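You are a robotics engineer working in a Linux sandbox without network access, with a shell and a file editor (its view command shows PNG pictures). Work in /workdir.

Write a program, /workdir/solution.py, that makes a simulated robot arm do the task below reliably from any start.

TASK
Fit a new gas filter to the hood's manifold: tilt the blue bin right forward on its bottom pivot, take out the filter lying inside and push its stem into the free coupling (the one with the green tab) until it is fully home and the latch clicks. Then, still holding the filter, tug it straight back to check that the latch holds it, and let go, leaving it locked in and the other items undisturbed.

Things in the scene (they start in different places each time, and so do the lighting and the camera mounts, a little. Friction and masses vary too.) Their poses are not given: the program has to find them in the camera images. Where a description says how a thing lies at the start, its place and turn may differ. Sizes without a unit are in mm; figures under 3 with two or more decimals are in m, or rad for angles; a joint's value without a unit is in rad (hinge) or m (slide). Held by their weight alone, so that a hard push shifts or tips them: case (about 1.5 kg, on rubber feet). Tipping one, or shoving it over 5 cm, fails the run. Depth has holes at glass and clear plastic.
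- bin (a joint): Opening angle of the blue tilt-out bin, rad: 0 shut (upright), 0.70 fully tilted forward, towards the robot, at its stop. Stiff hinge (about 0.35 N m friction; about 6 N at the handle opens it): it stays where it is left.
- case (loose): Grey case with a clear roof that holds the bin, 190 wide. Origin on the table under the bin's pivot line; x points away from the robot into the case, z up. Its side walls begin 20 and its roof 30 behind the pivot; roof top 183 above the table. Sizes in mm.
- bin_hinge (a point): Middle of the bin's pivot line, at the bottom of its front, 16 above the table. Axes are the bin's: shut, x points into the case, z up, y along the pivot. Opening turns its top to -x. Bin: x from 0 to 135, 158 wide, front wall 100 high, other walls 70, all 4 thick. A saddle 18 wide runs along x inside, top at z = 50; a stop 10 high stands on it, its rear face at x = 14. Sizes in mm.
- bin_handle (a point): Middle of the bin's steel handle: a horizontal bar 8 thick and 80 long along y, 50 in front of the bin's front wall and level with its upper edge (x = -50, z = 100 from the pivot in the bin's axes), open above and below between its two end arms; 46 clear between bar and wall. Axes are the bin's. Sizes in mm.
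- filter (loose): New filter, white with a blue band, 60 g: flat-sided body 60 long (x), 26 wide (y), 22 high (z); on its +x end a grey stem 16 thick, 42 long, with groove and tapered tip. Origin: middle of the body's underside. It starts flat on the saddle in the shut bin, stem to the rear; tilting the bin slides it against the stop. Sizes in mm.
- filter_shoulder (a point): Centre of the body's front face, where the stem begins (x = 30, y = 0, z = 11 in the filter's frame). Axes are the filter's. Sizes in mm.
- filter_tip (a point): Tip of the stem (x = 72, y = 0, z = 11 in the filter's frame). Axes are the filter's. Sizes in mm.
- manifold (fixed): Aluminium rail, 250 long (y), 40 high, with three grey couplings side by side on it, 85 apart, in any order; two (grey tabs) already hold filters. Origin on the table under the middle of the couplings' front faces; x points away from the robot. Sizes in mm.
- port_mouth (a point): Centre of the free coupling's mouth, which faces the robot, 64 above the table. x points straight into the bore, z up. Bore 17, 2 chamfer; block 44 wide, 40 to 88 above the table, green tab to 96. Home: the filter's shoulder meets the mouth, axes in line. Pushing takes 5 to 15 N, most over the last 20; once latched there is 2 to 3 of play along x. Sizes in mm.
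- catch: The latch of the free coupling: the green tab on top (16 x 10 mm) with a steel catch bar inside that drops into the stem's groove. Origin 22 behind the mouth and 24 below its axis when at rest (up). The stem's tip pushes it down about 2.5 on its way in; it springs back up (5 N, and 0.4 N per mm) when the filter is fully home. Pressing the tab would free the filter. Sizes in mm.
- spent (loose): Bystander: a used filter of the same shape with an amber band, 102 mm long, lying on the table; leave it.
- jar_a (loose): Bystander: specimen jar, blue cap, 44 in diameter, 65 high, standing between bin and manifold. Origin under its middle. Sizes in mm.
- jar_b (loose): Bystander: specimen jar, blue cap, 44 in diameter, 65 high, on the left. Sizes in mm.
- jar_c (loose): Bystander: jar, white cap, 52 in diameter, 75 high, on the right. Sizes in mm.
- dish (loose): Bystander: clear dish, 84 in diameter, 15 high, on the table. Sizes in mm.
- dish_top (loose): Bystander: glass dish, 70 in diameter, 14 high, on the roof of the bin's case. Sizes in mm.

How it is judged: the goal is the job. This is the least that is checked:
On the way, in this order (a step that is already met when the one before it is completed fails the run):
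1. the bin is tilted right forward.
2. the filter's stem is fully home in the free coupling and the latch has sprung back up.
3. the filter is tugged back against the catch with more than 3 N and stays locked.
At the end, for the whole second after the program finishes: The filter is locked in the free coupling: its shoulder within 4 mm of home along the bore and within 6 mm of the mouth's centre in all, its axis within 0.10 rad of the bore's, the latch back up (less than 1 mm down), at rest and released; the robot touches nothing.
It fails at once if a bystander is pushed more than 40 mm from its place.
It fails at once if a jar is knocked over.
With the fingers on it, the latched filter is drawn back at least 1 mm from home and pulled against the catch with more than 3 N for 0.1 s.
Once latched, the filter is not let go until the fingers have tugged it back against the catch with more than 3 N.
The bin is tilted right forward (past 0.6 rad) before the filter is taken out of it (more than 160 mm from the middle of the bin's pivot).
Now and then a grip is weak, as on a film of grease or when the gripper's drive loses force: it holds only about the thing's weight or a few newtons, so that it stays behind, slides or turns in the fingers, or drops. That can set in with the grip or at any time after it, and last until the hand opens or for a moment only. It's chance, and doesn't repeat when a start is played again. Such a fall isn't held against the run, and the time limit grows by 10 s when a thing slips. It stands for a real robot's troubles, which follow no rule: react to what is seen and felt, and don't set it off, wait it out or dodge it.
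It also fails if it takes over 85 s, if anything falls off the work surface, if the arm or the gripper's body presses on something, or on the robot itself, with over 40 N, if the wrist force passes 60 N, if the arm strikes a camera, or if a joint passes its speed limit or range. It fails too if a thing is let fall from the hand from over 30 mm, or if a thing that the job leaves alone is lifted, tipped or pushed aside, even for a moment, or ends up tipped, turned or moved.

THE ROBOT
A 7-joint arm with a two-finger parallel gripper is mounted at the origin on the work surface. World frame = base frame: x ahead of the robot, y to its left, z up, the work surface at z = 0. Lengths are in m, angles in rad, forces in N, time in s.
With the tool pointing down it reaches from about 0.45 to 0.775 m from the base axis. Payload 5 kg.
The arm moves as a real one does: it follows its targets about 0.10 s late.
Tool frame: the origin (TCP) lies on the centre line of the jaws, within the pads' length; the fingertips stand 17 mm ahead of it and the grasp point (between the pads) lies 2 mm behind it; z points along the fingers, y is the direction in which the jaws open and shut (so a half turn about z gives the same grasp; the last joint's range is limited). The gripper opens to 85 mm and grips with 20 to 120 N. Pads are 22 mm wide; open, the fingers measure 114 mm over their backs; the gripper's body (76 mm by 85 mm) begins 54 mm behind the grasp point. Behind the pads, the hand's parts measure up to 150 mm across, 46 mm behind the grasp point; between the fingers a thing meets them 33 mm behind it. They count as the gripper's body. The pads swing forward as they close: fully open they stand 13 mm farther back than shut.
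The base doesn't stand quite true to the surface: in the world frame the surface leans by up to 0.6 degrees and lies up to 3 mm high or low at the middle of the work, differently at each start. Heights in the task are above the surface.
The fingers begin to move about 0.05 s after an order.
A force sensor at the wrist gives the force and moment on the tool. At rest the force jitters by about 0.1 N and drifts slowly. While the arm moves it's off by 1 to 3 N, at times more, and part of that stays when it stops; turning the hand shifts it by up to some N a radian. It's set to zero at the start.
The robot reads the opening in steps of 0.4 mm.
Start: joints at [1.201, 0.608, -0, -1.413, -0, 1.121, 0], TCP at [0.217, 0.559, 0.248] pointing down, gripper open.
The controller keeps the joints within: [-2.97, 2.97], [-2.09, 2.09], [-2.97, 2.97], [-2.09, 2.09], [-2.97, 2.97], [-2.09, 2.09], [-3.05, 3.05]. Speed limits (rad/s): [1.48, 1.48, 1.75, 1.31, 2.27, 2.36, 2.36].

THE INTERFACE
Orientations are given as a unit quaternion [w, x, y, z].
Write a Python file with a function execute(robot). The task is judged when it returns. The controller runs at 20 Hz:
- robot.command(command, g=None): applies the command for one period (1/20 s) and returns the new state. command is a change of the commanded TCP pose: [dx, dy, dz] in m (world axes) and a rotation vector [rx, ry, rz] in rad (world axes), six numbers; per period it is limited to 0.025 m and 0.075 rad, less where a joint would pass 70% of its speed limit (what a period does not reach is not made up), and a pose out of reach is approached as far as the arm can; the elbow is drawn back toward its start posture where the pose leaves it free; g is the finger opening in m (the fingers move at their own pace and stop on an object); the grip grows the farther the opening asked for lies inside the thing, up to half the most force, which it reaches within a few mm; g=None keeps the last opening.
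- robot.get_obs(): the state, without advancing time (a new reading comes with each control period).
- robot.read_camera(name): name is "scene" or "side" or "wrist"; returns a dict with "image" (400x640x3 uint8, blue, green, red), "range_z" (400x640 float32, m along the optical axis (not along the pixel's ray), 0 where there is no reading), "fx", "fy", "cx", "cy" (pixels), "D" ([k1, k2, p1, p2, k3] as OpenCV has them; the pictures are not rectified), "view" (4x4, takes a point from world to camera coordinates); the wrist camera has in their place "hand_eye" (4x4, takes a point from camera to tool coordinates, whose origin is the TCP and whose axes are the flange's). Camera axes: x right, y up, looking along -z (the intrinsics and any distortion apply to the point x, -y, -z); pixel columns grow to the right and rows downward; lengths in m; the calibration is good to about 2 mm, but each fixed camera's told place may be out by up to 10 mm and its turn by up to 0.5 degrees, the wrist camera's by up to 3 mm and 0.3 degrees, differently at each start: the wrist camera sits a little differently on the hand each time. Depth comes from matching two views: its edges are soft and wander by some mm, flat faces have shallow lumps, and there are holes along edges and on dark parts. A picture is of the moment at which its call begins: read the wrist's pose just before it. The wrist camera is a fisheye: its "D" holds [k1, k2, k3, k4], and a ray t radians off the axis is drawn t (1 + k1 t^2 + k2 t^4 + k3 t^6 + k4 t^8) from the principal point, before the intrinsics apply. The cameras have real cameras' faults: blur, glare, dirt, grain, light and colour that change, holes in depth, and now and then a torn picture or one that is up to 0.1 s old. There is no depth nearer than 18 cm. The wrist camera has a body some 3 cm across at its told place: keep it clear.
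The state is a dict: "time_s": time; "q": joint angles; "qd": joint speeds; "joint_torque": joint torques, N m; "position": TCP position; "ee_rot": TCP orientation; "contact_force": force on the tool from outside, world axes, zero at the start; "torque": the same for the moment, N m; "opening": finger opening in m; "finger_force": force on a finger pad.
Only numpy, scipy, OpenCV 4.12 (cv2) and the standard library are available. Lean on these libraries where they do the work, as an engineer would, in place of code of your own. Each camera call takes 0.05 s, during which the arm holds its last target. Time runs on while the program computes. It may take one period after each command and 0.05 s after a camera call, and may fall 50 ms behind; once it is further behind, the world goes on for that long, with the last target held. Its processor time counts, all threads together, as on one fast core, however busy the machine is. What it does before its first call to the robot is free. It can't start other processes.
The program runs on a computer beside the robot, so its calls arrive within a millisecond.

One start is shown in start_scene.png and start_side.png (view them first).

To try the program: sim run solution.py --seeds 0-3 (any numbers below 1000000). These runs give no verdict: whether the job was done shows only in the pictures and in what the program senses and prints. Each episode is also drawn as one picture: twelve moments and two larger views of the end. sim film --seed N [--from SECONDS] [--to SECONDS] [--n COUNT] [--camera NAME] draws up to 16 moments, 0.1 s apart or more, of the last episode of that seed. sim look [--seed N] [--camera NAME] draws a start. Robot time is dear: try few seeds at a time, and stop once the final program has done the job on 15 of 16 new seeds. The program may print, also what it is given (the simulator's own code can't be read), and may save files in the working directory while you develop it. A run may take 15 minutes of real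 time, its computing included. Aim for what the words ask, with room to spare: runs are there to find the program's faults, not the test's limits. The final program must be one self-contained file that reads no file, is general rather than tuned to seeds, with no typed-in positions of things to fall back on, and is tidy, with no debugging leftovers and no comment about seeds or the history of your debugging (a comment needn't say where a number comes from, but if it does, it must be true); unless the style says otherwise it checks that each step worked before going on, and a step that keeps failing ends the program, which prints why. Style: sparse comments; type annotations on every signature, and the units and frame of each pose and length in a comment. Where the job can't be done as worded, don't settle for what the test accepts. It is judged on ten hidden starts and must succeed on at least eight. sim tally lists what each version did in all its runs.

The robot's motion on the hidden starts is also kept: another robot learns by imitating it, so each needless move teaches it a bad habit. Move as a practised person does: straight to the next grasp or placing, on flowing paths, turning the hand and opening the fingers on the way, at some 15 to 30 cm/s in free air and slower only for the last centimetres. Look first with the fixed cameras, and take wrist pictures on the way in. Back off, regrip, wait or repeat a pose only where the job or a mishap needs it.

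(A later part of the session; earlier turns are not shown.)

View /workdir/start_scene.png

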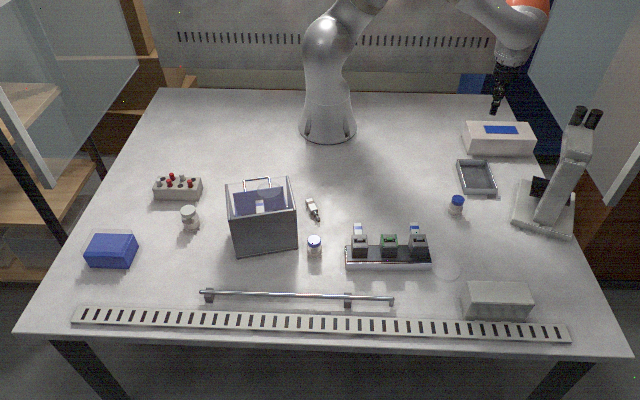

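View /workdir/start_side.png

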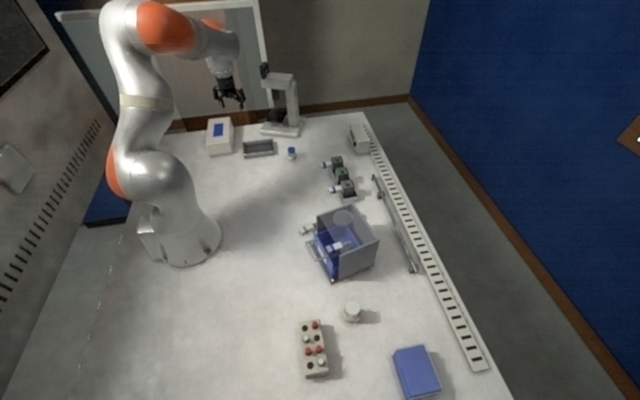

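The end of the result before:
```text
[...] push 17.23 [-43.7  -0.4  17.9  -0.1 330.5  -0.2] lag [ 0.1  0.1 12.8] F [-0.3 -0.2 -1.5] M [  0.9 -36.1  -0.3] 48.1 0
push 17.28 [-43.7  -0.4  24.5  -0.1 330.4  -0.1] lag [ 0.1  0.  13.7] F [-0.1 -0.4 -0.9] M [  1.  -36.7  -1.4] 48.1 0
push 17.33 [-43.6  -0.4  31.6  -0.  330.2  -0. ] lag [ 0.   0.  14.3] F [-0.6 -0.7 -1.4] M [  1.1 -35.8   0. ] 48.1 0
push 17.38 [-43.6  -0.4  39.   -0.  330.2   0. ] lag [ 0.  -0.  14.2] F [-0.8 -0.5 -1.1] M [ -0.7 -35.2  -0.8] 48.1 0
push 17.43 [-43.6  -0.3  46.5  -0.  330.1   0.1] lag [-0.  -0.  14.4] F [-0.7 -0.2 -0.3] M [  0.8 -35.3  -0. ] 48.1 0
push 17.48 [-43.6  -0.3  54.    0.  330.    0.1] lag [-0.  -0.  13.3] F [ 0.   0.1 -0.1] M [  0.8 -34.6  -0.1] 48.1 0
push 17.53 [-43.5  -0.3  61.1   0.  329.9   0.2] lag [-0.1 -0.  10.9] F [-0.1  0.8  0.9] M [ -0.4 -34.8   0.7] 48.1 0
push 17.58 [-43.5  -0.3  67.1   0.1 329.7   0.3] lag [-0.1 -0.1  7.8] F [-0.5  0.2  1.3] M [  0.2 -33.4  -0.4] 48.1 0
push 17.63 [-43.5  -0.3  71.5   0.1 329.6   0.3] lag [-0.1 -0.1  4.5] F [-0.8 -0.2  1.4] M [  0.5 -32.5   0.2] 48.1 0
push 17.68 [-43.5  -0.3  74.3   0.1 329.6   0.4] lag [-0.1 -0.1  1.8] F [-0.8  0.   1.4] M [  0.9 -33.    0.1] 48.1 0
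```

View /workdir/pics/film_11_1.png

View /workdir/a.png

View /workdir/b.png

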